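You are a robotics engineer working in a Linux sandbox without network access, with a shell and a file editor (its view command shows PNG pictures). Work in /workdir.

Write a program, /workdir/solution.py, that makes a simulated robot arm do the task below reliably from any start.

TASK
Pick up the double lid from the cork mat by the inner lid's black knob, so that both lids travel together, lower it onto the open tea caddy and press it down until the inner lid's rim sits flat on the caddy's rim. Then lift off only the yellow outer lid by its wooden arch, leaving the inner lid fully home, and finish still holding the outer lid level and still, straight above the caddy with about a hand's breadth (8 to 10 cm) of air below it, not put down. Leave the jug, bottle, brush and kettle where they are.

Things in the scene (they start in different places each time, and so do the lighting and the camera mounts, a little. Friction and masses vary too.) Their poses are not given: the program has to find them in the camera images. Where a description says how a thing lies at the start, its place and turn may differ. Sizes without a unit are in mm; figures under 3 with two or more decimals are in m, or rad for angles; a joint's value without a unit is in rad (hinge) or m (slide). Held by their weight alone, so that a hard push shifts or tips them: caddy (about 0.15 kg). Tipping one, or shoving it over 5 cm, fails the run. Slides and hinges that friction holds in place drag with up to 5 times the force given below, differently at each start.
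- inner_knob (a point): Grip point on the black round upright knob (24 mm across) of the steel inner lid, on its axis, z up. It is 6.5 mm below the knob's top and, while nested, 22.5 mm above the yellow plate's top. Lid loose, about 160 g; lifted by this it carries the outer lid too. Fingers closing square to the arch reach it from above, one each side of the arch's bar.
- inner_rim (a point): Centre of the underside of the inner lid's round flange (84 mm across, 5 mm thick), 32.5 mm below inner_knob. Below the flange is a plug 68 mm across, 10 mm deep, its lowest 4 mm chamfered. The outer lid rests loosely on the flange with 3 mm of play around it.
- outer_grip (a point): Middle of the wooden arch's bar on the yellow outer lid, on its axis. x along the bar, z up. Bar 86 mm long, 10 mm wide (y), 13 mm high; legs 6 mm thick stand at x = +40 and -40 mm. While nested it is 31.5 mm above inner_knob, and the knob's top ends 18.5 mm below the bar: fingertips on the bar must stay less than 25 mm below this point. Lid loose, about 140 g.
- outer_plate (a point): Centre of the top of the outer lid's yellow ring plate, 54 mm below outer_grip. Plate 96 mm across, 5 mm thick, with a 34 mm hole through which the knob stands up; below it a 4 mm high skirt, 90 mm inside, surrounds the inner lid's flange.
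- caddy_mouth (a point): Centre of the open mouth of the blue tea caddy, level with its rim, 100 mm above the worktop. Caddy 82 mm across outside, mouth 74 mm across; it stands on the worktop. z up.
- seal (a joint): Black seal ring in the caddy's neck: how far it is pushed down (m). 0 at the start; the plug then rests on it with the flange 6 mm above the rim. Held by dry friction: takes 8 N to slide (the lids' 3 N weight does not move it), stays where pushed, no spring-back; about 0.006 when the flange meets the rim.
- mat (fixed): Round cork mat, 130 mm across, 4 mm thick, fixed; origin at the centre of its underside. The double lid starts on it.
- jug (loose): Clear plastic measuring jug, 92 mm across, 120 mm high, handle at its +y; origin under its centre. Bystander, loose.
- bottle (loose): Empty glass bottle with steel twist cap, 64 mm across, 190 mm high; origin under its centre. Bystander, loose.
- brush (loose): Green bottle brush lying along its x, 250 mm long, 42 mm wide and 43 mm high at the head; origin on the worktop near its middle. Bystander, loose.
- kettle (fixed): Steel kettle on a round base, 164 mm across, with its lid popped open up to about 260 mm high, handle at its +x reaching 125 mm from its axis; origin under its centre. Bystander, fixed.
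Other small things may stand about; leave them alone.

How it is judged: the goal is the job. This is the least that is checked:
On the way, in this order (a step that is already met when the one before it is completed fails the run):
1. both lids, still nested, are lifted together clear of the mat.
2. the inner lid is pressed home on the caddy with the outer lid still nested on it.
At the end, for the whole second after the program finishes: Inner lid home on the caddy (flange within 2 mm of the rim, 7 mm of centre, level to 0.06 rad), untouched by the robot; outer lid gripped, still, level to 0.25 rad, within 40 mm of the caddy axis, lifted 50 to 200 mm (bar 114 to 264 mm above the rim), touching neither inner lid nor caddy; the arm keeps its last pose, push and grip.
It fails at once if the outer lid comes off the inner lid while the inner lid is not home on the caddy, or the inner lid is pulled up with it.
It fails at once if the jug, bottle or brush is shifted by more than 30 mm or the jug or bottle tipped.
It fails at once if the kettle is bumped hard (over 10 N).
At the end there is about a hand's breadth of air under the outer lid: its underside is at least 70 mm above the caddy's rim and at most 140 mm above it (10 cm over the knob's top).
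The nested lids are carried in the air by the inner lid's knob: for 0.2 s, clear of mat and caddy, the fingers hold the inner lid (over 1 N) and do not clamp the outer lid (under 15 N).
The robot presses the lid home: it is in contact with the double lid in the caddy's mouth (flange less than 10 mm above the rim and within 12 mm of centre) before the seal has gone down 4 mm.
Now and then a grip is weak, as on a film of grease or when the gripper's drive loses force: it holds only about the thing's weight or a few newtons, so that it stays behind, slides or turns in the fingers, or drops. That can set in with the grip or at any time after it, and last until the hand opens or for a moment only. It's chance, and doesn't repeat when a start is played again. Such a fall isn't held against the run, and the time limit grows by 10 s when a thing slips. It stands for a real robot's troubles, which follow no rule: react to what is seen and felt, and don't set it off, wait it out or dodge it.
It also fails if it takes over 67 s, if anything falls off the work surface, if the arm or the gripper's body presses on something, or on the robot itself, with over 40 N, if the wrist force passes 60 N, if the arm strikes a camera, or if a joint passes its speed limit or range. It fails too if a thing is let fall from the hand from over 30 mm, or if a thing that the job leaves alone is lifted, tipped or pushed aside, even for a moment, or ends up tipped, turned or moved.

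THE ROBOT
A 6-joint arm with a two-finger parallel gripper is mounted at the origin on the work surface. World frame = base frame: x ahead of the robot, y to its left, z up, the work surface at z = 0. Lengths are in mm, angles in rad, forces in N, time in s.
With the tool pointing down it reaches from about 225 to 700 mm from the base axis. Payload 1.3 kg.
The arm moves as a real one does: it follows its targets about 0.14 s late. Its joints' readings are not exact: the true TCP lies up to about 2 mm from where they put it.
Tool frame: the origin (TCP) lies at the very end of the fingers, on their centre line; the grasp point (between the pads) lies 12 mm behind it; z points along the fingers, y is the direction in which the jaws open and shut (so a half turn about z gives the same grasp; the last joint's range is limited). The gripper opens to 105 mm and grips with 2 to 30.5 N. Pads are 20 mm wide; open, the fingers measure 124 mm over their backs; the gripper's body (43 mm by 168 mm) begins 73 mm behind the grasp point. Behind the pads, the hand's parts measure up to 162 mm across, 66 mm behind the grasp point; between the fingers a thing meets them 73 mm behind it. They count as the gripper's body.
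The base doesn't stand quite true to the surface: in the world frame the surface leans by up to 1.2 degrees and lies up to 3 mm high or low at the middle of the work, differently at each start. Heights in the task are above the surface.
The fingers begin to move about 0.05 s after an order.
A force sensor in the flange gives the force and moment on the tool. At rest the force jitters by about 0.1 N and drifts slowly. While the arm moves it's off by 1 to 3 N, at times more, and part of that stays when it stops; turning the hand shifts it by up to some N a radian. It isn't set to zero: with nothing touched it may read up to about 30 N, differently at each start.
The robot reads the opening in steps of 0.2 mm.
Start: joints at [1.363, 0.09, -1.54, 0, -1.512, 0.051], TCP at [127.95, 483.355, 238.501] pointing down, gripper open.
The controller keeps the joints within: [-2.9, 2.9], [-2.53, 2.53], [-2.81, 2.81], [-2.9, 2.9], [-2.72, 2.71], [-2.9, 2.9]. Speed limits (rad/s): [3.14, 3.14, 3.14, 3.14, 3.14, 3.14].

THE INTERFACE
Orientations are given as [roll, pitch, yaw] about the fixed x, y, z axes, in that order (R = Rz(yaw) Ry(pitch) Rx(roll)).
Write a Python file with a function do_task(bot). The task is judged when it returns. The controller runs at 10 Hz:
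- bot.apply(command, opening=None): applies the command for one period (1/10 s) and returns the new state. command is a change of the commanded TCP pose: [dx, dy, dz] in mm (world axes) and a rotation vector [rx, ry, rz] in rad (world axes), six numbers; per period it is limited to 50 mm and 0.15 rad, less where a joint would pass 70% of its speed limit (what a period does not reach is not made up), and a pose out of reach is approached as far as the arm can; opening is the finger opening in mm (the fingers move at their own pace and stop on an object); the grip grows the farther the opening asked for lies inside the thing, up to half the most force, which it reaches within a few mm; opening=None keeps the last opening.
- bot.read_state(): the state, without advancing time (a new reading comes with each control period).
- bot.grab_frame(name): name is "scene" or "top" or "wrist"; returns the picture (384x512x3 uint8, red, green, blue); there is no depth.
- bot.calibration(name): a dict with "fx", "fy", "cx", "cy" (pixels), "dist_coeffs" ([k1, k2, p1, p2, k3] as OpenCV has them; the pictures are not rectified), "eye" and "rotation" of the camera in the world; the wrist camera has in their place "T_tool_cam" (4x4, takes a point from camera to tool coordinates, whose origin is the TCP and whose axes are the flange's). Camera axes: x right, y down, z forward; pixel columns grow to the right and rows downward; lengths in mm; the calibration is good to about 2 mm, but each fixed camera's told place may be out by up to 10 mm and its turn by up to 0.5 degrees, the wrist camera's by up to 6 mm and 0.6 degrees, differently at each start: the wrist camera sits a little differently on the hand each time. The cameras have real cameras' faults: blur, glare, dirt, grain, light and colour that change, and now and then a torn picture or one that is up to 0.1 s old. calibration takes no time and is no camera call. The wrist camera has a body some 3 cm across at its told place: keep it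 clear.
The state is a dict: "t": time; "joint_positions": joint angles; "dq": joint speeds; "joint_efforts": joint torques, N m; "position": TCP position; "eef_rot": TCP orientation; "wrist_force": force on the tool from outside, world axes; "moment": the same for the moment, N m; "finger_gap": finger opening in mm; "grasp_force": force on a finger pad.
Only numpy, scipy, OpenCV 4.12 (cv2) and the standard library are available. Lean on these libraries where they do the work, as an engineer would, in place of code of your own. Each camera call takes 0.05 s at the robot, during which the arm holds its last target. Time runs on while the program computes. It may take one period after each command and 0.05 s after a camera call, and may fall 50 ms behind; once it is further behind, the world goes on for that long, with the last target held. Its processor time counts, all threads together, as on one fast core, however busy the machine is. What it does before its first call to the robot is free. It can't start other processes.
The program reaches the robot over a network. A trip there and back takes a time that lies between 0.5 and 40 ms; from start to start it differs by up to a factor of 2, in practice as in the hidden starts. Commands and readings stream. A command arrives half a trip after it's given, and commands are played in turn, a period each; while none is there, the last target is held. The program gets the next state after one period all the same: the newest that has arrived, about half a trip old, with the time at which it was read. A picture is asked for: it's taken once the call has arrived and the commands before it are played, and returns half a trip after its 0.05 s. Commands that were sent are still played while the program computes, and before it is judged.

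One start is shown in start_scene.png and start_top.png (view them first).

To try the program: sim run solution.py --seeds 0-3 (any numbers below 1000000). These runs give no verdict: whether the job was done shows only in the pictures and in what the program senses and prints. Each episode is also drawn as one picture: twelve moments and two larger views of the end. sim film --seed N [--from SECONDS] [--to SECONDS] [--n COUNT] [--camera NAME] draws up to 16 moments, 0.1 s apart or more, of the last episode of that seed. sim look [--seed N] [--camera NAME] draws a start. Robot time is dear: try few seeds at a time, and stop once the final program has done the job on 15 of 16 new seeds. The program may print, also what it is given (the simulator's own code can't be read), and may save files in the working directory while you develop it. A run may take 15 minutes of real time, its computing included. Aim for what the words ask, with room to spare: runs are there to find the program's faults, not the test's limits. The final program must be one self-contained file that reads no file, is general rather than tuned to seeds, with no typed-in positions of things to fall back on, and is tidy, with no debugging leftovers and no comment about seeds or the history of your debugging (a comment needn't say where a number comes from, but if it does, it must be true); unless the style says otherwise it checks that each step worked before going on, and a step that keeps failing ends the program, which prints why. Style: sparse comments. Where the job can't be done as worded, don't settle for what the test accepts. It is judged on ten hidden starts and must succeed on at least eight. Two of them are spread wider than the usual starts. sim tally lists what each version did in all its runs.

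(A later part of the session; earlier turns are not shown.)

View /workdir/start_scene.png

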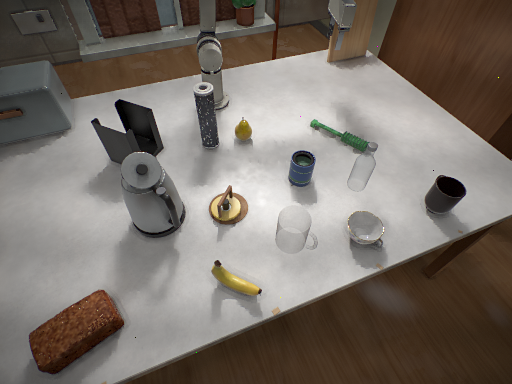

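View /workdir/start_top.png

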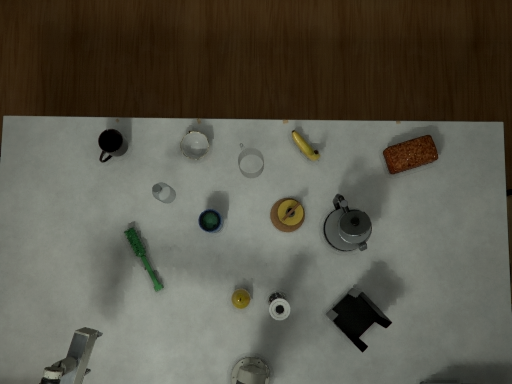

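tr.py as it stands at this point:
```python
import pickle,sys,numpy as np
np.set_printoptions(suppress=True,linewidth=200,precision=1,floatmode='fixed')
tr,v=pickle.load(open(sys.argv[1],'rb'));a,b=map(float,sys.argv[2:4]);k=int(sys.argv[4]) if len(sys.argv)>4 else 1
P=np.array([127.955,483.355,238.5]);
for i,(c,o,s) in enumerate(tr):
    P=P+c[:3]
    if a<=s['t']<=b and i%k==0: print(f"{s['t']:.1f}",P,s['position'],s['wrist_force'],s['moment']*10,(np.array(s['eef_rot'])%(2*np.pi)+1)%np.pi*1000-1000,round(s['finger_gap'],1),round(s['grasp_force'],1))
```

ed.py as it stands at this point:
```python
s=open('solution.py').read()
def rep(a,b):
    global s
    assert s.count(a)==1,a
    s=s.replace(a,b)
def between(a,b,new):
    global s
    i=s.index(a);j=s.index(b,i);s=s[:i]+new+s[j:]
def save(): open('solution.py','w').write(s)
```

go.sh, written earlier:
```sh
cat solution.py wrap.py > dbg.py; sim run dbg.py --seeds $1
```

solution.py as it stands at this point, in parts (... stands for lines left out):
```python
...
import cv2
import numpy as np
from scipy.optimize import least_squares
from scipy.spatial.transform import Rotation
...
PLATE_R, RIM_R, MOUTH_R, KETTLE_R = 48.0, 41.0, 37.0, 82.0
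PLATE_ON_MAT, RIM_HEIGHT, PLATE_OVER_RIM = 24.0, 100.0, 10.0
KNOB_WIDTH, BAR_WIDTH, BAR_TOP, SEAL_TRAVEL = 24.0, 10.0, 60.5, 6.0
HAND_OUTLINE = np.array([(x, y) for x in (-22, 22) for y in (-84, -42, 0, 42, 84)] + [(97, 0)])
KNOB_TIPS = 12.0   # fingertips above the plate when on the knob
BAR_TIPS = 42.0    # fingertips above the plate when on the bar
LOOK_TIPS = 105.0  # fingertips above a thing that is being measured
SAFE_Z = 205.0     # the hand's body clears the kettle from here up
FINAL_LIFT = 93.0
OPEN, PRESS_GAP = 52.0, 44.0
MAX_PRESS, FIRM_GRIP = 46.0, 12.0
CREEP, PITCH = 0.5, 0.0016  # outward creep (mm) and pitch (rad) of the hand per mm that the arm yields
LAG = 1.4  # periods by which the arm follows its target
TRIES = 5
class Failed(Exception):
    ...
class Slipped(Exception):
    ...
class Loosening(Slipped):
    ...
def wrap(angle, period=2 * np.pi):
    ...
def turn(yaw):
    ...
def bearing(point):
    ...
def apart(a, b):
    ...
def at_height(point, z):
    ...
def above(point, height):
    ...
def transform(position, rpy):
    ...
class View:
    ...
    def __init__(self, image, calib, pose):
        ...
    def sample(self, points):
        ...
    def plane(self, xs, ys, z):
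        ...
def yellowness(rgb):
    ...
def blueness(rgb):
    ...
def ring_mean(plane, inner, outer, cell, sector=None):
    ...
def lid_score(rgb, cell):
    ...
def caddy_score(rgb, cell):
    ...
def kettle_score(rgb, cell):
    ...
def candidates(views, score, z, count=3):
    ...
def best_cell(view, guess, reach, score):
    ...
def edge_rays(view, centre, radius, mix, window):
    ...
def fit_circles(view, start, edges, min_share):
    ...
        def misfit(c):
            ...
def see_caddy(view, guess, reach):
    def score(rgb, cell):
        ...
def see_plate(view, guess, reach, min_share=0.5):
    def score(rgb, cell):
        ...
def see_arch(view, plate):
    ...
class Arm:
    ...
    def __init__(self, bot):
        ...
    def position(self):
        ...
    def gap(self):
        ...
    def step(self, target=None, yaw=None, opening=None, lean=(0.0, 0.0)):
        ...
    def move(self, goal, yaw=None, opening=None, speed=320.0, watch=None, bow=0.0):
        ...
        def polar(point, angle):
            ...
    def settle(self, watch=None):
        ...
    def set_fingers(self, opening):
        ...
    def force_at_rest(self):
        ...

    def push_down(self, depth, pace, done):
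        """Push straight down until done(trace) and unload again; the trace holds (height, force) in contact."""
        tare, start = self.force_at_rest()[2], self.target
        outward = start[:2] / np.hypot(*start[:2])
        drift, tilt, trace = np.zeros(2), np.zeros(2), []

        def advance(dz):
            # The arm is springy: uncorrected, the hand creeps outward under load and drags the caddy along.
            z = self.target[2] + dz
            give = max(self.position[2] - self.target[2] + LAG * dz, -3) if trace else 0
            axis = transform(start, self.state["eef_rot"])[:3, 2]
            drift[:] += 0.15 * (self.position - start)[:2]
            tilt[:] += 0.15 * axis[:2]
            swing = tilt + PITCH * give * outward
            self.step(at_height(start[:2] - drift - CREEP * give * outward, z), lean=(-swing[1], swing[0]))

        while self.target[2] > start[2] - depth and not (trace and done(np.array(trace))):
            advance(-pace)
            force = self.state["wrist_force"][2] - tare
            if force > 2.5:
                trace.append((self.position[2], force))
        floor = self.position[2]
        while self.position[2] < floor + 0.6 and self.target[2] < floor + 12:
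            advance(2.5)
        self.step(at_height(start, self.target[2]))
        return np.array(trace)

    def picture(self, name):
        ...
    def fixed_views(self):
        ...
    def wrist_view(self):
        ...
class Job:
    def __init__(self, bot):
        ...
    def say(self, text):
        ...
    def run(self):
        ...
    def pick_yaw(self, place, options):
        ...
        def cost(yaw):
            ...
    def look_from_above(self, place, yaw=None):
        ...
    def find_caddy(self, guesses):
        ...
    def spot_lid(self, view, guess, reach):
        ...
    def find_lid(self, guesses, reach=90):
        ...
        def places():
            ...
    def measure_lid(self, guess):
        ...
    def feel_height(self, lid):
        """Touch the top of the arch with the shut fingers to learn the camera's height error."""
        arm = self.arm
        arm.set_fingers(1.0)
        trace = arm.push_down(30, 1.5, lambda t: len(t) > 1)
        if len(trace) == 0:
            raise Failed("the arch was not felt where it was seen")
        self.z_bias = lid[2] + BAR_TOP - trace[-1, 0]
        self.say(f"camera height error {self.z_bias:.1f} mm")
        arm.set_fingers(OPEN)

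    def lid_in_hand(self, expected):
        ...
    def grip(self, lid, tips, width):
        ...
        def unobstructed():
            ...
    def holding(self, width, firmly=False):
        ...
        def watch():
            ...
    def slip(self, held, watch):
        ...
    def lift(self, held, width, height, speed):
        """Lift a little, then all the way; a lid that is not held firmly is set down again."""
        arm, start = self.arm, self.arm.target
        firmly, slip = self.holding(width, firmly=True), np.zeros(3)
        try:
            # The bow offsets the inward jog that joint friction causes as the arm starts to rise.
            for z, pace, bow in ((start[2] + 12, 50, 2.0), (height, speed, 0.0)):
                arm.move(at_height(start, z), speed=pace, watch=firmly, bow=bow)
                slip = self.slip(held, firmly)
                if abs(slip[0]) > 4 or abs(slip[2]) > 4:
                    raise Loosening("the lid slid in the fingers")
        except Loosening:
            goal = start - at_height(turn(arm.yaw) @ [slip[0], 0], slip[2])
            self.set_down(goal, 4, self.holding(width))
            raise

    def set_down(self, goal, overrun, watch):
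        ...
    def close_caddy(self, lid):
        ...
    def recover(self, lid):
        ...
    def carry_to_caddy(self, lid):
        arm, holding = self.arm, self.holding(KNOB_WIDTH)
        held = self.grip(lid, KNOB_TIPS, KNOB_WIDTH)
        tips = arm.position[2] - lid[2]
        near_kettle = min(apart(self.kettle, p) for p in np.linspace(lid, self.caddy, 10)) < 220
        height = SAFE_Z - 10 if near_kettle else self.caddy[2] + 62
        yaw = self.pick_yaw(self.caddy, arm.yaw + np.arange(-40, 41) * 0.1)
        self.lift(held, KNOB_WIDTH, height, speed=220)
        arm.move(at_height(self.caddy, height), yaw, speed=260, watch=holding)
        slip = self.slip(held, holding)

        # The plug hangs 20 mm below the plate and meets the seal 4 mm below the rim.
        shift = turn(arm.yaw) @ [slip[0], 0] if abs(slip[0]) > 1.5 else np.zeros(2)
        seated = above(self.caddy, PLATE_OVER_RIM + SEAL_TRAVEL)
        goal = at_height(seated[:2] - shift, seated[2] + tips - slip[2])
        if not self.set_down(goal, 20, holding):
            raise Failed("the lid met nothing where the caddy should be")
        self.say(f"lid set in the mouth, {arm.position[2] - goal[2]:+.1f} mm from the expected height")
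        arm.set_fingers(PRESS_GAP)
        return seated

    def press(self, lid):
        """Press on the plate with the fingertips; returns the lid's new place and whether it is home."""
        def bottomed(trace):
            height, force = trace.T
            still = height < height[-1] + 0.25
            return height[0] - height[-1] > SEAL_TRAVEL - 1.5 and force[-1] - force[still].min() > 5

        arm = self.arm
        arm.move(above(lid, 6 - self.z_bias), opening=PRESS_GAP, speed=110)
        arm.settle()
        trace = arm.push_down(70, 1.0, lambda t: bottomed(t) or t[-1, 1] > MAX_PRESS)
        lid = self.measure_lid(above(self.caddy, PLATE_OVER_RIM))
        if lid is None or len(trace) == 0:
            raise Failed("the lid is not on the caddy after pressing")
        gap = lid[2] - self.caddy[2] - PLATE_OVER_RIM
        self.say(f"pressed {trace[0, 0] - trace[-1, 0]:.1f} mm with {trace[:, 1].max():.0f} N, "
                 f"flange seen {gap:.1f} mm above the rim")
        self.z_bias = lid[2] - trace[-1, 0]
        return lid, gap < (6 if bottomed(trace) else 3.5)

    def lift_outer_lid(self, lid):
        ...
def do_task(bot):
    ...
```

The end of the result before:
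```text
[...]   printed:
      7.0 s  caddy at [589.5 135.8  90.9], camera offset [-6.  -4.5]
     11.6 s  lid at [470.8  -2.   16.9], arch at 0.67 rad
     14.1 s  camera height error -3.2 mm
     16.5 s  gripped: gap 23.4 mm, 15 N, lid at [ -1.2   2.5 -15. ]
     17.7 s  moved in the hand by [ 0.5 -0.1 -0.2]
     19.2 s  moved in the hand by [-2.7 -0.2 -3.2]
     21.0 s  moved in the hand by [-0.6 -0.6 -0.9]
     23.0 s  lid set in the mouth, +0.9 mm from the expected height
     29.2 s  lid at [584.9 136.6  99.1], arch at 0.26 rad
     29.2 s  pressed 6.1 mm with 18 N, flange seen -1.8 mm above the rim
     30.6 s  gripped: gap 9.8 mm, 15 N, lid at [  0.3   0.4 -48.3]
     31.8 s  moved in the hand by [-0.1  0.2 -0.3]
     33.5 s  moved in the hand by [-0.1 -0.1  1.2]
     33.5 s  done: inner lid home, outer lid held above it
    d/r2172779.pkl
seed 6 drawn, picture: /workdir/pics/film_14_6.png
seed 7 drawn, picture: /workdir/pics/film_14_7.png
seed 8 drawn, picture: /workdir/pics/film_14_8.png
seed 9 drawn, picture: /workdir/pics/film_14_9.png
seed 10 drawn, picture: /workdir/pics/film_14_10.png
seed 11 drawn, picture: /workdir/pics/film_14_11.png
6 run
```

```bash
cd /workdir; python3 tr.py d/r2172750.pkl 11.2 15; python3 tr.py d/r2172750.pkl 26 28; cat > vw.py <<'E'
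import sys,pickle
from solution import *
import solution
rows=[]
for f in sys.argv[1:]:
    tr,vs=pickle.load(open(f,'rb'));row=[]
    for n,im,c,pose in vs[2:]:
        row.append(im[70:370,106:406])
    row=(row+[np.zeros((300,300,3),np.uint8)]*12)[:12]
    rows+= [np.hstack(row[:6]),np.hstack(row[6:])]
cv2.imwrite('m.png',np.vstack(rows)[...,::-1])
E
python3 vw.py d/r2172779.pkl d/r2172135.pkl d/r2172107.pkl
```

View /workdir/m.png

```text
11.2 [572.9 -93.8  97.5] [572.9 -93.9  97.6] [ 7.8 31.9 17.8] [-9.9  6.9 -8.0] [  -0.0   -0.2 -248.9] 1.9 0.0
11.3 [572.9 -93.8  97.5] [573.0 -93.9  97.6] [ 7.8 31.8 17.8] [-9.9  6.9 -7.9] [  -0.0   -0.3 -248.8] 1.2 0.0
11.4 [572.9 -93.8  97.5] [573.0 -93.9  97.6] [ 7.7 31.9 17.9] [-9.9  6.9 -7.9] [  -0.0   -0.3 -248.8] 1.0 0.0
11.5 [572.9 -93.8  97.5] [573.0 -93.9  97.6] [ 7.8 31.8 17.9] [-10.0   6.9  -7.9] [  -0.0   -0.3 -248.8] 1.0 0.0
11.6 [572.9 -93.8  97.5] [573.0 -93.9  97.6] [ 7.9 31.9 17.8] [-9.9  6.9 -7.9] [  -0.0   -0.3 -248.8] 1.0 0.0
11.7 [572.8 -93.9  96.0] [572.9 -93.9  97.4] [ 8.0 31.9 17.7] [-9.9  6.9 -7.9] [  -0.0   -0.3 -248.8] 1.0 0.0
11.8 [572.8 -94.0  94.5] [572.9 -93.9  96.6] [ 7.7 31.8 18.0] [-10.0   6.9  -7.9] [  -0.0   -0.5 -248.6] 1.0 0.0
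11.9 [572.7 -94.1  93.0] [572.8 -93.9  95.0] [ 8.2 31.7 17.5] [-10.0   6.8  -7.9] [  -0.1   -0.0 -248.6] 1.0 0.0
12.0 [572.7 -94.2  91.5] [572.7 -94.1  93.5] [ 8.3 31.9 17.7] [-10.0   7.0  -7.8] [  -0.1    0.2 -248.8] 1.0 0.0
12.1 [572.7 -94.2  90.0] [572.7 -94.2  92.0] [ 8.2 31.7 17.8] [-10.0   7.0  -8.0] [  -0.1    0.3 -248.8] 1.0 0.0
12.2 [572.7 -94.3  88.5] [572.7 -94.3  90.5] [ 8.1 31.3 18.0] [-9.9  7.0 -7.8] [  -0.1    0.2 -248.8] 1.0 0.0
12.3 [572.7 -94.3  87.0] [572.7 -94.3  89.0] [ 8.3 31.4 17.7] [-10.0   7.0  -7.8] [  -0.1    0.1 -248.8] 1.0 0.0
12.4 [572.7 -94.3  85.5] [572.7 -94.3  87.5] [ 8.0 31.4 18.0] [-9.9  7.0 -7.8] [  -0.1    0.1 -248.8] 1.0 0.0
12.5 [572.7 -94.4  84.0] [572.7 -94.4  86.2] [ 6.8 31.9 20.6] [-9.5  8.6 -7.9] [  -0.1   -0.0 -248.8] 1.0 1.2
12.6 [572.0 -94.3  82.5] [573.5 -94.5  86.2] [ 7.2 31.7 22.7] [-9.6  9.1 -7.9] [   0.2   -2.3 -248.7] 1.0 2.5
12.7 [568.4 -93.7  85.0] [573.7 -94.5  86.2] [ 6.8 32.0 24.4] [-9.6  9.6 -7.9] [   0.2   -2.9 -248.6] 1.0 3.3
12.8 [569.5 -93.9  87.5] [572.3 -94.3  86.2] [ 9.3 31.3 22.7] [-10.1   5.1  -7.9] [  -0.4    2.0 -248.5] 1.0 2.5
12.9 [570.7 -94.1  90.0] [571.0 -94.2  86.2] [ 9.5 31.6 22.6] [-10.2   5.0  -7.8] [  -1.0    6.6 -248.5] 1.0 2.5
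13.0 [572.2 -94.4  92.5] [570.4 -94.1  86.2] [ 9.2 31.5 22.2] [-10.2   4.9  -7.8] [  -1.2    8.7 -248.5] 1.0 2.4
13.1 [573.8 -94.6  95.0] [569.6 -94.0  86.3] [ 8.4 32.1 17.7] [-10.1   6.7  -7.8] [  -1.5   11.0 -248.5] 1.0 0.0
13.2 [575.0 -94.8  97.5] [570.2 -94.2  88.2] [ 8.3 31.7 17.5] [-10.0   6.9  -7.8] [  -1.1    8.4 -248.8] 1.0 0.0
13.3 [572.9 -93.8  97.5] [572.2 -94.5  92.6] [ 8.2 31.6 17.4] [-9.9  6.7 -7.8] [  -0.3    1.5 -248.8] 1.0 0.0
13.4 [572.9 -93.8  97.5] [572.5 -94.6  95.4] [ 8.0 31.8 17.5] [-9.9  6.7 -7.9] [  -0.1    0.6 -248.8] 4.8 0.0
13.5 [572.9 -93.8  97.5] [572.4 -94.5  96.4] [ 8.2 31.6 17.7] [-10.0   6.9  -7.9] [  -0.2    0.9 -248.8] 23.9 0.0
13.6 [572.9 -93.8  97.5] [572.4 -94.5  96.9] [ 8.1 31.7 17.8] [-9.9  6.8 -7.8] [  -0.2    0.9 -248.8] 45.2 0.0
13.7 [572.9 -93.8  97.5] [572.5 -94.5  97.1] [ 7.9 31.7 17.3] [-9.9  6.8 -7.9] [  -0.1    0.6 -249.3] 51.1 0.0
13.8 [572.9 -93.8  97.5] [572.6 -94.6  97.3] [ 8.1 31.5 17.4] [-9.9  6.9 -7.8] [  -0.1    0.4 -249.6] 51.9 0.0
13.9 [572.9 -93.8  97.5] [572.7 -94.6  97.4] [ 8.0 31.6 17.6] [-9.9  6.9 -7.8] [  -0.1    0.2 -249.7] 52.1 0.0
14.0 [572.9 -93.8  97.5] [572.7 -94.6  97.4] [ 8.0 31.5 17.6] [-9.8  6.9 -7.8] [  -0.1    0.1 -249.9] 52.1 0.0
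14.1 [572.9 -93.8  97.5] [572.7 -94.4  97.5] [ 8.1 31.4 17.6] [-9.9  6.9 -7.8] [  -0.1    0.0 -249.6] 52.1 0.0
14.2 [572.9 -93.8  96.1] [572.8 -94.2  97.5] [ 8.1 31.5 17.5] [-10.0   6.8  -7.8] [  -0.1    0.0 -249.3] 52.1 0.0
14.3 [572.9 -93.8  92.4] [573.0 -94.0  97.5] [ 8.1 31.8 17.6] [-9.9  6.9 -7.9] [   0.0   -0.6 -249.0] 52.1 0.0
14.4 [572.9 -93.8  86.8] [574.9 -94.2  97.5] [ 7.8 31.7 17.5] [-9.8  6.7 -8.0] [   0.9   -7.1 -248.9] 52.1 0.0
14.5 [572.9 -93.8  79.9] [575.8 -94.2  94.4] [ 7.7 31.5 18.3] [-9.8  6.9 -7.9] [   1.4  -11.0 -248.8] 52.1 0.0
14.6 [572.9 -93.8  72.2] [574.8 -94.0  86.2] [ 8.3 32.0 17.7] [-9.9  7.0 -7.9] [   1.0   -7.3 -248.8] 52.1 0.0
14.7 [572.9 -93.8  64.3] [573.8 -93.9  76.9] [ 7.7 32.0 17.7] [-9.9  6.9 -7.9] [   0.6   -3.5 -248.8] 52.1 0.0
14.8 [572.9 -93.8  56.6] [573.3 -93.8  68.0] [ 8.2 31.9 17.3] [-9.9  6.9 -7.8] [   0.3   -1.5 -248.8] 52.1 0.0
14.9 [572.9 -93.8  49.7] [573.0 -93.8  59.8] [ 7.7 31.9 17.7] [-10.0   6.9  -7.9] [   0.2   -0.4 -248.8] 52.1 0.0
26.1 [573.7 125.9 104.7] [582.1 129.9 113.3] [ 5.7 31.9 36.0] [-5.6 11.0 -7.9] [   0.6   -0.9 -246.1] 44.0 9.1
26.2 [574.9 126.1 107.2] [581.8 129.8 113.3] [12.0 32.9 32.6] [-3.2 -0.3 -8.7] [  -0.1    0.4 -246.3] 44.0 7.3
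26.3 [576.1 126.3 109.7] [580.7 129.4 113.4] [11.3 32.8 32.6] [-3.3  0.2 -8.2] [  -2.1    3.8 -246.4] 44.0 7.5
26.4 [577.5 126.5 112.2] [580.2 129.1 113.4] [11.0 32.7 29.9] [-4.5  1.5 -8.0] [  -3.2    5.9 -246.3] 44.0 6.1
26.5 [579.0 126.8 114.7] [579.9 129.0 113.5] [10.2 32.6 27.0] [-5.5  2.6 -7.9] [  -3.8    7.1 -246.2] 44.0 4.7
26.6 [580.5 127.1 117.2] [579.8 128.9 113.5] [10.4 32.5 24.1] [-6.3  3.2 -7.9] [  -4.1    7.6 -246.3] 44.0 3.3
26.7 [582.0 127.5 119.7] [579.7 128.9 113.6] [10.1 32.3 21.3] [-7.5  4.0 -8.0] [  -4.2    7.9 -246.4] 44.0 1.9
26.8 [583.6 127.8 122.2] [579.4 128.4 113.7] [ 8.6 32.0 18.8] [-9.3  6.1 -7.9] [  -5.1    9.4 -246.8] 44.0 0.3
26.9 [584.8 128.1 124.7] [580.0 127.9 114.8] [ 7.6 31.3 16.7] [-9.9  6.8 -7.8] [  -4.5    8.2 -247.7] 44.0 0.0
27.0 [582.2 129.9 124.7] [581.9 128.1 119.1] [ 7.4 31.8 17.3] [-9.7  6.6 -7.9] [  -1.2    2.4 -248.1] 44.0 0.0
27.1 [582.2 129.9 128.5] [582.2 128.2 122.5] [ 7.8 31.5 17.3] [-9.8  6.7 -7.9] [  -0.8    1.6 -248.9] 47.8 0.0
27.2 [582.2 129.9 138.6] [581.9 128.1 126.4] [ 8.2 32.3 17.6] [-10.0   6.9  -7.8] [  -1.4    2.6 -250.4] 66.9 0.0
27.3 [582.2 129.9 152.7] [581.8 128.4 134.8] [ 8.0 32.0 16.3] [-9.8  6.8 -7.8] [  -1.4    2.6 -250.5] 80.1 0.0
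27.4 [582.2 129.9 169.0] [582.2 129.0 147.9] [ 7.8 32.2 16.8] [-9.8  6.7 -7.8] [  -0.7    1.3 -250.0] 81.7 0.0
27.5 [582.2 129.9 185.2] [582.5 129.5 163.6] [ 8.1 32.1 17.8] [-9.7  6.6 -7.9] [   0.1   -0.0 -249.4] 82.0 0.0
27.6 [582.2 129.9 199.4] [582.7 129.7 179.8] [ 8.0 31.0 18.0] [-9.7  6.8 -7.7] [   0.7   -1.0 -249.2] 82.0 0.0
27.7 [582.2 129.9 209.4] [582.8 129.8 194.5] [ 7.7 31.4 17.9] [-9.8  6.7 -7.8] [   1.1   -1.8 -249.1] 82.0 0.0
27.8 [582.2 129.9 213.2] [582.9 129.9 205.6] [ 7.6 31.2 18.0] [-9.8  6.7 -7.8] [   1.3   -2.2 -249.1] 82.0 0.0
27.9 [582.2 129.9 213.2] [582.7 130.0 211.3] [ 7.9 31.4 17.6] [-9.7  6.7 -7.8] [   1.1   -1.8 -249.0] 82.0 0.0
28.0 [582.2 129.9 213.2] [582.3 129.9 212.7] [ 8.0 31.5 17.2] [-9.8  6.8 -7.8] [   0.3   -0.4 -248.9] 82.0 0.0
```

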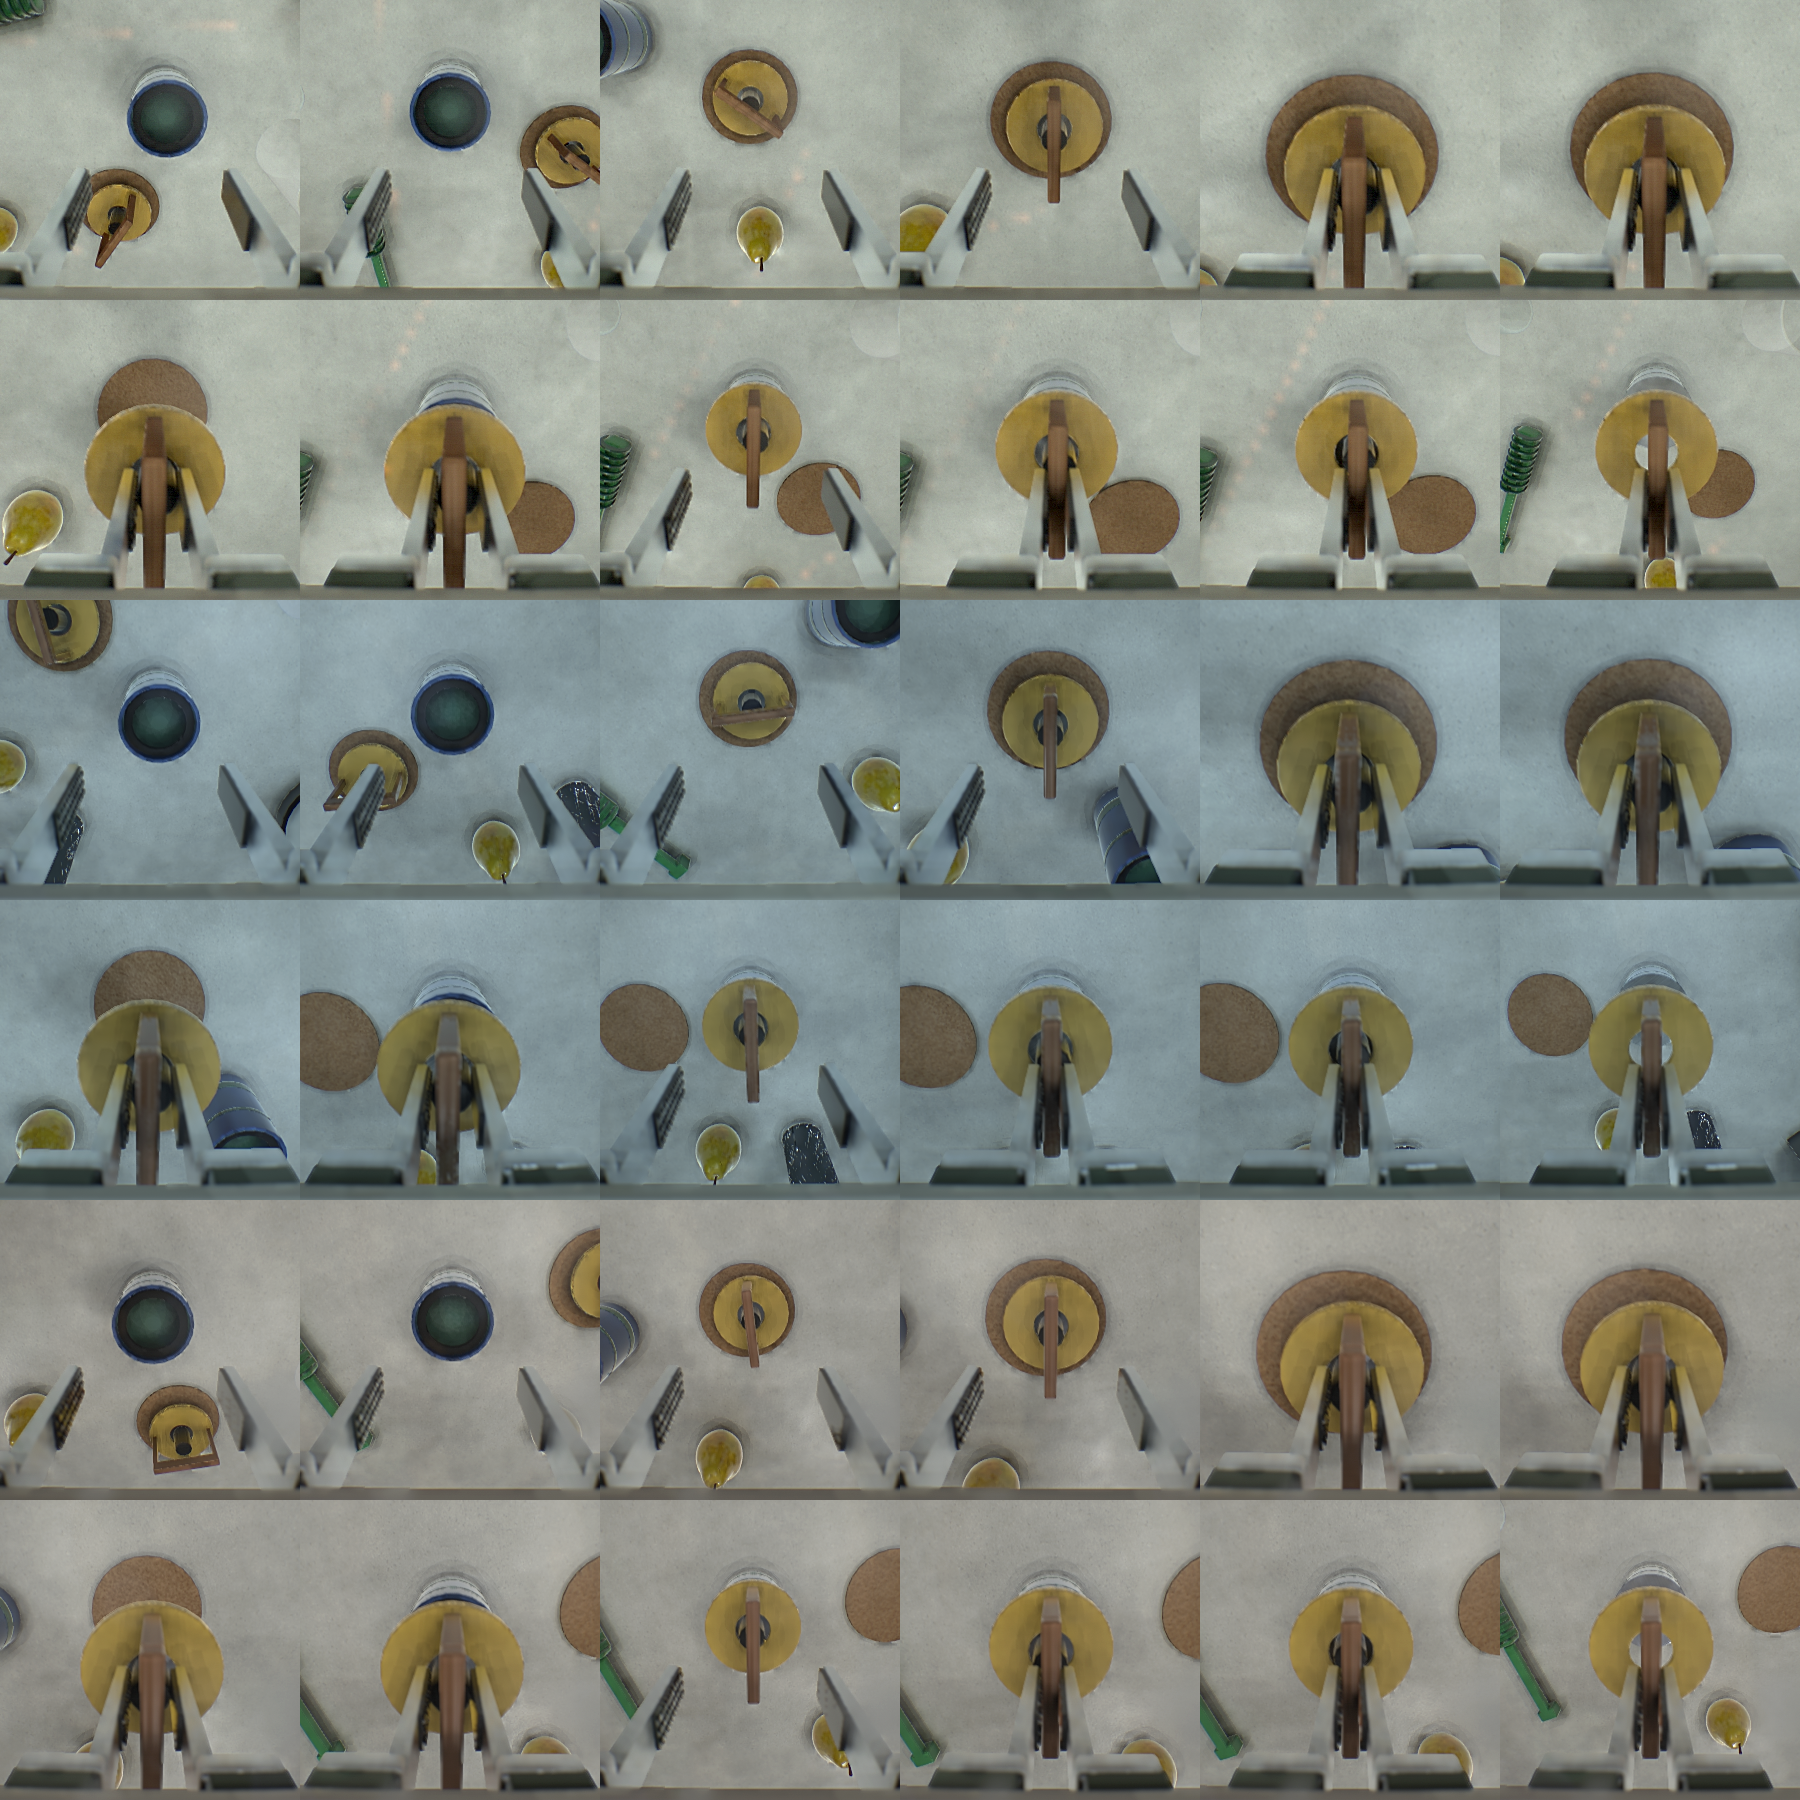

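```bash
cd /workdir; python3 - <<'E'
from ed import rep,between,save
between("        def advance(dz):","            axis =",'''        def advance(z, give):
            # The arm is springy: uncorrected, the hand creeps outward under load and drags the lid along.
''')
between("        while self.target[2] > start[2] - depth","            force =",'''        while self.target[2] > start[2] - depth and not (trace and done(np.array(trace))):
            give = max(self.position[2] - self.target[2] - LAG * pace, 0) if trace else 0
            advance(self.target[2] - pace, give)
''')
between("        while self.position[2] < floor + 0.6","        return np.array(trace)",'''        while self.position[2] < floor + 0.5 and self.target[2] < floor + 12:
            z = self.target[2] + 2.5
            advance(z, max(floor - z, -6))
        self.step(at_height(start, self.target[2]))
''')
rep("arm.push_down(30, 1.5, lambda t: len(t) > 1)","arm.push_down(30, 1.5, lambda t: len(t) > 1 or t[-1, 1] > 3.5)")
rep('''            for z, pace, bow in ((start[2] + 12, 50, 2.0), (height, speed, 0.0)):''','''            for z, pace, bow, allowed in ((start[2] + 12, 50, 2.0, 3.5), (height, speed, 0.0, 5.5)):''')
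rep("if abs(slip[0]) > 4 or abs(slip[2]) > 4:","if max(abs(slip[0]), abs(slip[2])) > allowed:")
rep("if abs(slip[0]) > 1.5 else","if abs(slip[0]) > 3 else")
save()
E
sh go.sh 16,29,35,37,39,41
```

```text
seed 16: ran (44.88 s, 0.58 s of it while the program computed)
  peaks (forces smoothed over 0.04 s; joint_speed as a share of its limit): {'wrist_N': 13.08, 'joint_speed': 0.43}
  printed:
      8.9 s  caddy at [ 601.5 -192.   104.6], camera offset [-4.3 -1.1]
     14.1 s  lid at [654.7 158.4  26.6], arch at 0.21 rad
     17.0 s  camera height error 1.8 mm
     19.5 s  gripped: gap 23.4 mm, 15 N, lid at [ -1.1  -0.5 -11.5]
     20.7 s  moved in the hand by [ -1.1  -0.  -12.4]
     21.6 s  the lid slid in the fingers; trying again
     23.9 s  lid at [653.3 157.8  27.2], arch at 0.21 rad
     25.7 s  gripped: gap 23.4 mm, 15 N, lid at [ -0.5  -0.4 -12.1]
     26.9 s  moved in the hand by [-0.1  0.1 -0.5]
     28.5 s  moved in the hand by [-0.6 -0.1 -1. ]
     31.2 s  moved in the hand by [-0.2 -0.3 -0.7]
     33.4 s  lid set in the mouth, +1.1 mm from the expected height
     39.1 s  lid at [ 601.2 -192.3  113.6], arch at -0.30 rad
     39.1 s  pressed 6.0 mm with 12 N, flange seen -1.0 mm above the rim
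     40.7 s  gripped: gap 9.8 mm, 15 N, lid at [  0.2   0.1 -43. ]
     41.9 s  moved in the hand by [-0.   0.1 -0.1]
     43.6 s  moved in the hand by [-0.   0.1 -0.1]
     43.6 s  done: inner lid home, outer lid held above it
    d/r2174520.pkl
seed 29: ran (37.43 s, 0.48 s of it while the program computed)
  peaks (forces smoothed over 0.04 s; joint_speed as a share of its limit): {'wrist_N': 15.7, 'joint_speed': 0.42}
  printed:
      5.8 s  caddy at [387.2 245.9  95.2], camera offset [-3.9 -1.8]
     11.7 s  lid at [ 501.1 -256.4   30.5], arch at 0.92 rad
     14.3 s  camera height error 1.3 mm
     16.8 s  gripped: gap 23.7 mm, 15 N, lid at [  0.3  -0.2 -11. ]
     18.0 s  moved in the hand by [-0.9 -0.1 -0.6]
     19.7 s  moved in the hand by [-1.7 -0.1 -1.7]
     23.6 s  moved in the hand by [-1.3 -0.  -1.5]
     26.0 s  lid set in the mouth, +0.0 mm from the expected height
     31.7 s  lid at [386.5 245.5 103.9], arch at 0.59 rad
     31.7 s  pressed 6.1 mm with 15 N, flange seen -1.3 mm above the rim
     33.3 s  gripped: gap 9.8 mm, 15 N, lid at [ -0.1  -0.8 -43.7]
     34.5 s  moved in the hand by [-0.2  0.4  0.6]
     36.1 s  moved in the hand by [-0.2  0.2  0.5]
     36.1 s  done: inner lid home, outer lid held above it
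    d/r2174277.pkl
seed 35: ran (46.78 s, 0.56 s of it while the program computed)
  peaks (forces smoothed over 0.04 s; joint_speed as a share of its limit): {'wrist_N': 16.85, 'joint_speed': 0.42}
  printed:
      8.6 s  caddy at [ 429.1 -285.1   92. ], camera offset [-5.  -1.8]
     13.3 s  lid at [595.3  74.4  19.9], arch at -0.91 rad
     15.6 s  camera height error -6.0 mm
     18.1 s  gripped: gap 23.4 mm, 15 N, lid at [  0.3  -1.9 -19. ]
     19.3 s  moved in the hand by [-0.1 -0.  -0.3]
     21.0 s  moved in the hand by [-0.7  0.4 -1.5]
     24.1 s  moved in the hand by [-0.5  0.4 -1.3]
     26.6 s  lid set in the mouth, +0.0 mm from the expected height
     32.5 s  lid at [ 428.5 -285.2  100.9], arch at -0.89 rad
     32.5 s  pressed 6.0 mm with 16 N, flange seen -1.2 mm above the rim
     34.0 s  gripped: gap 9.8 mm, 15 N, lid at [  0.7  -0.2 -50.7]
     35.2 s  moved in the hand by [-0.2 -0.2  0. ]
     38.9 s  the grip went weak; trying again
     41.1 s  lid at [ 430.  -285.6  101. ], arch at -0.90 rad
     42.5 s  gripped: gap 9.8 mm, 15 N, lid at [  0.5  -0.2 -50.7]
     43.7 s  moved in the hand by [-0.2 -0.2 -0.3]
     45.4 s  moved in the hand by [-0.1 -0.2 -0. ]
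     45.4 s  done: inner lid home, outer lid held above it
    d/r2174461.pkl
seed 37: ran (35.45 s, 0.39 s of it while the program computed)
  peaks (forces smoothed over 0.04 s; joint_speed as a share of its limit): {'wrist_N': 16.55, 'joint_speed': 0.42}
  printed:
      8.0 s  caddy at [ 387.7 -184.8   93.9], camera offset [-2.1 -0.4]
     12.4 s  lid at [560.1  53.5  14.7], arch at -0.31 rad
     14.5 s  camera height error -6.6 mm
     17.0 s  gripped: gap 23.7 mm, 15 N, lid at [ -0.6  -0.4 -18.1]
     18.1 s  moved in the hand by [-0.7  0.  -1. ]
     19.7 s  moved in the hand by [-1.8  0.  -1.8]
     22.2 s  moved in the hand by [-1.5 -0.1 -1.6]
     24.2 s  lid set in the mouth, +0.4 mm from the expected height
     29.8 s  lid at [ 386.4 -184.9  103.6], arch at -0.44 rad
     29.8 s  pressed 6.1 mm with 15 N, flange seen -0.3 mm above the rim
     31.3 s  gripped: gap 9.8 mm, 15 N, lid at [ -0.4  -1.  -50.5]
     32.5 s  moved in the hand by [-0.   0.4 -0. ]
     34.1 s  moved in the hand by [-0.   0.4  0.1]
     34.1 s  done: inner lid home, outer lid held above it
    d/r2174199.pkl
seed 39: ran (40.45 s, 0.28 s of it while the program computed)
  peaks (forces smoothed over 0.04 s; joint_speed as a share of its limit): {'wrist_N': 18.64, 'joint_speed': 0.42}
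  printed:
      8.9 s  caddy at [ 550.  -216.6   93.4], camera offset [ 0.3 -3.7]
     15.2 s  lid at [465.9 254.   25.8], arch at 0.47 rad
     17.8 s  camera height error -2.4 mm
     20.3 s  gripped: gap 23.4 mm, 15 N, lid at [ -0.9  -0.7 -14.7]
     21.5 s  moved in the hand by [-0.4 -0.3 -1.3]
     23.0 s  moved in the hand by [-0.8 -0.1 -1.8]
     26.5 s  moved in the hand by [-0.3 -0.2 -1.8]
     28.6 s  lid set in the mouth, +0.6 mm from the expected height
     34.7 s  lid at [ 548.2 -217.1  103.8], arch at -0.32 rad
     34.7 s  pressed 6.2 mm with 18 N, flange seen 0.4 mm above the rim
     36.3 s  gripped: gap 10.0 mm, 15 N, lid at [  0.2   1.  -47. ]
     37.5 s  moved in the hand by [-0.  -0.5  0. ]
     39.1 s  moved in the hand by [-0.1 -0.4  0.3]
     39.1 s  done: inner lid home, outer lid held above it
    d/r2174970.pkl
seed 41: ran (38.14 s, 0.4 s of it while the program computed)
  peaks (forces smoothed over 0.04 s; joint_speed as a share of its limit): {'wrist_N': 17.71, 'joint_speed': 0.42}
  printed:
      7.7 s  caddy at [649.   68.5 101.5], camera offset [ 1.6 -2.1]
     13.0 s  lid at [ 539.4 -215.8   32.2], arch at 0.95 rad
     15.8 s  camera height error 3.1 mm
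     18.3 s  gripped: gap 23.4 mm, 15 N, lid at [-0.1  0.8 -9.5]
     19.5 s  moved in the hand by [ 0.2 -0.1 -0.2]
     21.2 s  moved in the hand by [-1.   0.2 -1.5]
     23.6 s  moved in the hand by [-1.   0.  -1.6]
     26.1 s  lid set in the mouth, +0.1 mm from the expected height
     32.2 s  lid at [648.3  68.8 110.6], arch at 0.13 rad
     32.2 s  pressed 6.1 mm with 16 N, flange seen -0.9 mm above the rim
     33.8 s  gripped: gap 10.0 mm, 15 N, lid at [  0.4  -0.4 -42.1]
     35.1 s  moved in the hand by [ 0.1  0.3 -0. ]
     36.8 s  moved in the hand by [-0.1  0.4 -0. ]
     36.8 s  done: inner lid home, outer lid held above it
    d/r2175067.pkl
seed 16 drawn, picture: /workdir/pics/film_20_16.png
seed 29 drawn, picture: /workdir/pics/film_20_29.png
seed 35 drawn, picture: /workdir/pics/film_20_35.png
seed 37 drawn, picture: /workdir/pics/film_20_37.png
seed 39 drawn, picture: /workdir/pics/film_20_39.png
seed 41 drawn, picture: /workdir/pics/film_20_41.png
6 run
```

View /workdir/pics/film_20_35.png

```bash
cd /workdir; cat > fault.py <<'E'

# test only: the wrapper lets the fingers go slack for a moment to mimic a lost grip
_ap=_B.apply
def _apply(s,c,o=None):
    if not hasattr(s,'n'): s.n=0;s.m=0;s.o=105;s.f=0
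    if o is not None: s.o=o
    st=s.tr[-1][2] if s.tr else None
    if st is not None:
        if s.o==16 and np.hypot(c[0],c[1])>3 and st['position'][2]>140:
            s.n+=1
            if s.n==NK: s.f=3
        if s.o==2 and st['position'][2]>ZB and s.m==0: s.m=1;s.f=3
    if s.f>0:
        s.f-=1
        r=dict(_ap(s,c,s.o+14 if s.f else s.o)); r['grasp_force']=15.;return r
    return _ap(s,c,s.o)
_B.apply=_apply
E
(sed 's/lambda t: bottomed(t) or t\[-1, 1\]/lambda t: t[-1, 1]/' solution.py; cat wrap.py fault.py; echo "NK=7;ZB=999") > f1.py; sim run f1.py --seeds 12
(cat solution.py wrap.py fault.py; echo "NK=4;ZB=215") > f2.py; sim run f2.py --seeds 13,14
```

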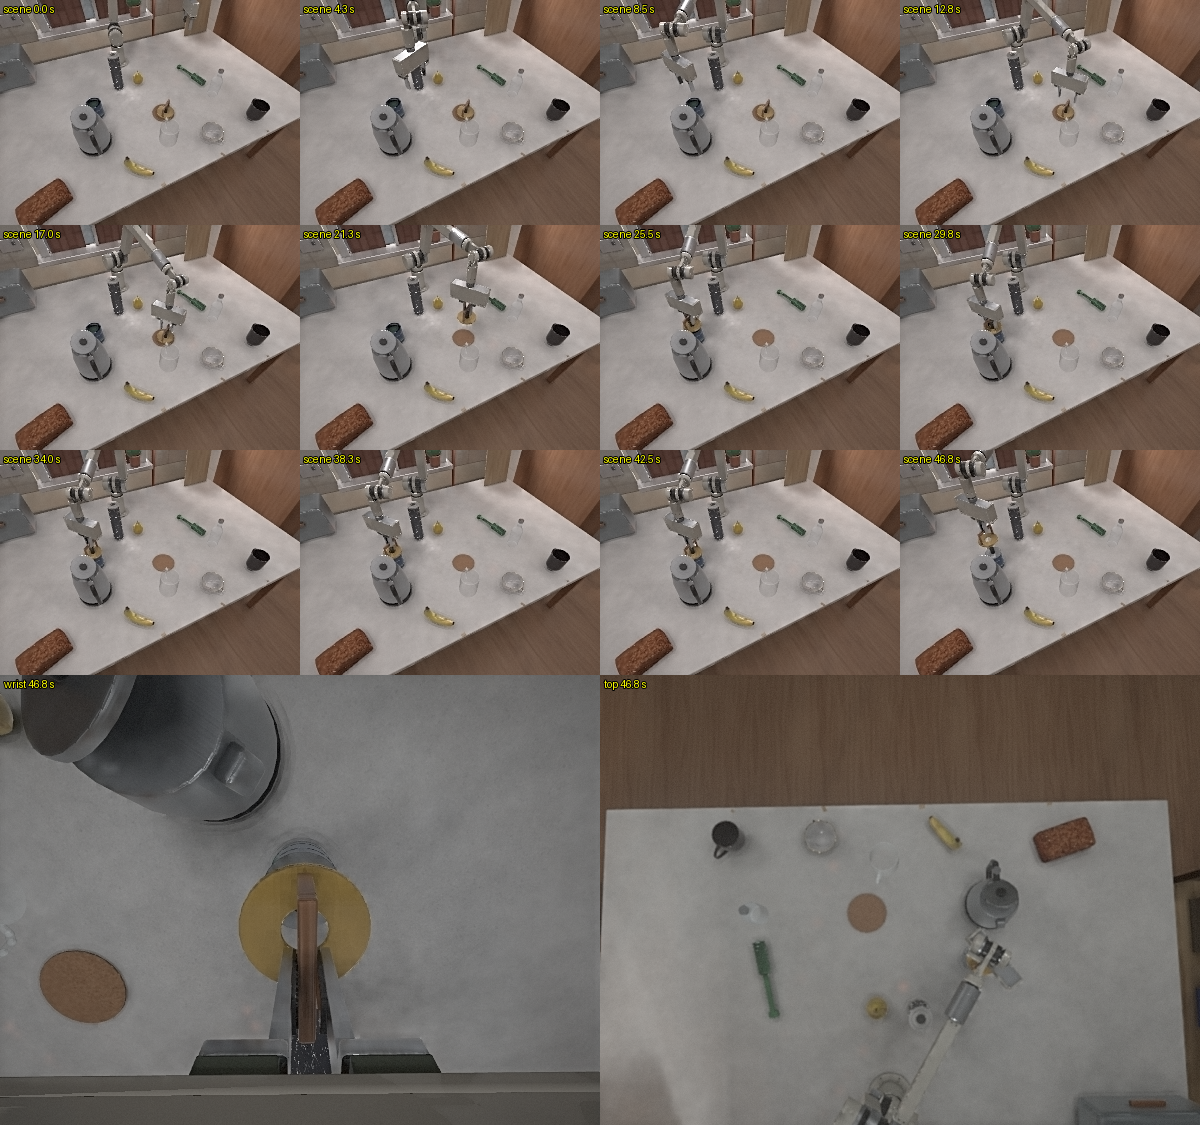

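```text
seed 12: ran (62.97 s, 0.21 s of it while the program computed)
  peaks (forces smoothed over 0.04 s; joint_speed as a share of its limit): {'wrist_N': 49.26, 'joint_speed': 0.42}
  printed:
      7.5 s  caddy at [ 423.8 -107.1   99.8], camera offset [ 0.7 -0.6]
     11.8 s  lid at [520.3 161.5  23.7], arch at -0.25 rad
     14.4 s  camera height error 1.3 mm
     16.9 s  gripped: gap 23.4 mm, 15 N, lid at [ -0.5  -0.2 -10.8]
     18.1 s  moved in the hand by [-0.   0.  -0.3]
     19.7 s  moved in the hand by [-0.4 -0.  -8.4]
     22.5 s  the lid slid in the fingers; trying again
     24.8 s  lid at [521.8 161.7  24.2], arch at -0.25 rad
     26.7 s  gripped: gap 23.4 mm, 15 N, lid at [ -0.3  -0.3 -11.1]
     27.9 s  moved in the hand by [-0.4  0.1 -0.5]
     29.4 s  moved in the hand by [-0.6 -0.1 -1.1]
     30.5 s  the lid left the fingers; trying again
     34.9 s  lid at [508.3  55.6  21.4], arch at -0.26 rad
     41.2 s  lid at [508.2  55.6  21.2], arch at -0.26 rad
     43.1 s  gripped: gap 23.4 mm, 15 N, lid at [  0.3   2.8 -11.8]
     44.2 s  moved in the hand by [0.5 0.1 0.3]
     45.8 s  moved in the hand by [-0.   0.  -0.1]
     47.6 s  moved in the hand by [-0.2 -0.  -0.2]
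     49.6 s  lid set in the mouth, +2.3 mm from the expected height
     57.2 s  lid at [ 423.8 -103.4  109.6], arch at -0.31 rad
     57.2 s  pressed 6.4 mm with 47 N, flange seen 0.2 mm above the rim
     58.8 s  gripped: gap 9.8 mm, 15 N, lid at [  0.   -0.1 -41.6]
     60.0 s  moved in the hand by [-0.1  0.2  0. ]
     61.7 s  moved in the hand by [-0.2  0.3  0.3]
     61.7 s  done: inner lid home, outer lid held above it
    d/r2176373.pkl
seed 12 drawn, picture: /workdir/pics/film_21_12.png
1 run
seed 13: ran (58.22 s, 0.36 s of it while the program computed)
  peaks (forces smoothed over 0.04 s; joint_speed as a share of its limit): {'wrist_N': 17.79, 'joint_speed': 0.42}
  printed:
      7.5 s  caddy at [566.9   9.9  99.7], camera offset [-0.5 -5.2]
     11.6 s  lid at [633.1 170.1  25.8], arch at 0.19 rad
     14.5 s  camera height error 0.9 mm
     17.0 s  gripped: gap 23.4 mm, 15 N, lid at [ -2.   -0.6 -12.1]
     18.1 s  moved in the hand by [-0.3  0.2 -0.8]
     19.7 s  moved in the hand by [-0.5 -0.3 -1.6]
     20.4 s  the lid left the fingers; trying again
     24.8 s  lid at [623.2 138.9  24.6], arch at 0.17 rad
     30.5 s  lid at [623.1 138.8  24.4], arch at 0.17 rad
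     32.4 s  gripped: gap 23.7 mm, 15 N, lid at [ -0.9   2.8 -11.5]
     33.6 s  moved in the hand by [ 0.   0.  -0.1]
     35.1 s  moved in the hand by [-0.3 -0.5 -0.3]
     36.7 s  moved in the hand by [-0.2 -0.4 -0.5]
     39.0 s  lid set in the mouth, -0.3 mm from the expected height
     45.1 s  lid at [567.2  12.4 109.1], arch at 0.09 rad
     45.1 s  pressed 6.1 mm with 17 N, flange seen -1.2 mm above the rim
     46.7 s  gripped: gap 9.8 mm, 15 N, lid at [ -0.5   0.8 -44. ]
     47.9 s  moved in the hand by [-0.1 -0.1 -0. ]
     49.1 s  the lid left the fingers; trying again
     52.5 s  lid at [567.   10.1 109.3], arch at 0.09 rad
     54.0 s  gripped: gap 9.8 mm, 15 N, lid at [ -0.6   0.9 -44.3]
     55.2 s  moved in the hand by [ 0.1 -0.2  0.1]
     56.9 s  moved in the hand by [-0.1 -0.2  0.2]
     56.9 s  done: inner lid home, outer lid held above it
    d/r2177478.pkl
seed 14: ran (57.94 s, 0.37 s of it while the program computed)
  peaks (forces smoothed over 0.04 s; joint_speed as a share of its limit): {'wrist_N': 17.26, 'joint_speed': 0.42}
  printed:
      7.5 s  caddy at [ 494.2 -102.7   96.9], camera offset [-3.5 -2.5]
     11.1 s  lid at [636.4  59.4  22.5], arch at -0.87 rad
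     13.8 s  camera height error -0.9 mm
     16.3 s  gripped: gap 23.4 mm, 15 N, lid at [  0.5  -0.6 -13.1]
     17.5 s  moved in the hand by [-0.6 -0.1 -0.7]
     19.1 s  moved in the hand by [-1.9 -0.1 -1.9]
     19.8 s  the lid left the fingers; trying again
     24.1 s  lid at [621.4  31.   21.1], arch at -0.87 rad
     30.4 s  lid at [621.3  31.   21.1], arch at -0.86 rad
     32.3 s  gripped: gap 23.7 mm, 15 N, lid at [  0.   -1.1 -12.2]
     33.5 s  moved in the hand by [ 0.   0.  -0.1]
     35.1 s  moved in the hand by [-0.5 -0.3 -1.2]
     36.9 s  moved in the hand by [-0.1 -0.3 -1. ]
     39.2 s  lid set in the mouth, -1.2 mm from the expected height
     45.1 s  lid at [ 493.9 -103.8  105.5], arch at -0.84 rad
     45.1 s  pressed 6.1 mm with 16 N, flange seen -1.9 mm above the rim
     46.6 s  gripped: gap 9.8 mm, 15 N, lid at [ -0.1   0.1 -45.2]
     47.8 s  moved in the hand by [ 0.1 -0.1  0.1]
     49.1 s  the lid left the fingers; trying again
     52.2 s  lid at [ 497.3 -100.3  105.5], arch at -0.71 rad
     53.8 s  gripped: gap 9.8 mm, 15 N, lid at [  0.    0.  -45.2]
     55.0 s  moved in the hand by [-0.  -0.1  0. ]
     56.6 s  moved in the hand by [ 0.1 -0.1  0.2]
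     56.6 s  done: inner lid home, outer lid held above it
    d/r2177515.pkl
seed 13 drawn, picture: /workdir/pics/film_23_13.png
seed 14 drawn, picture: /workdir/pics/film_23_14.png
2 run
```

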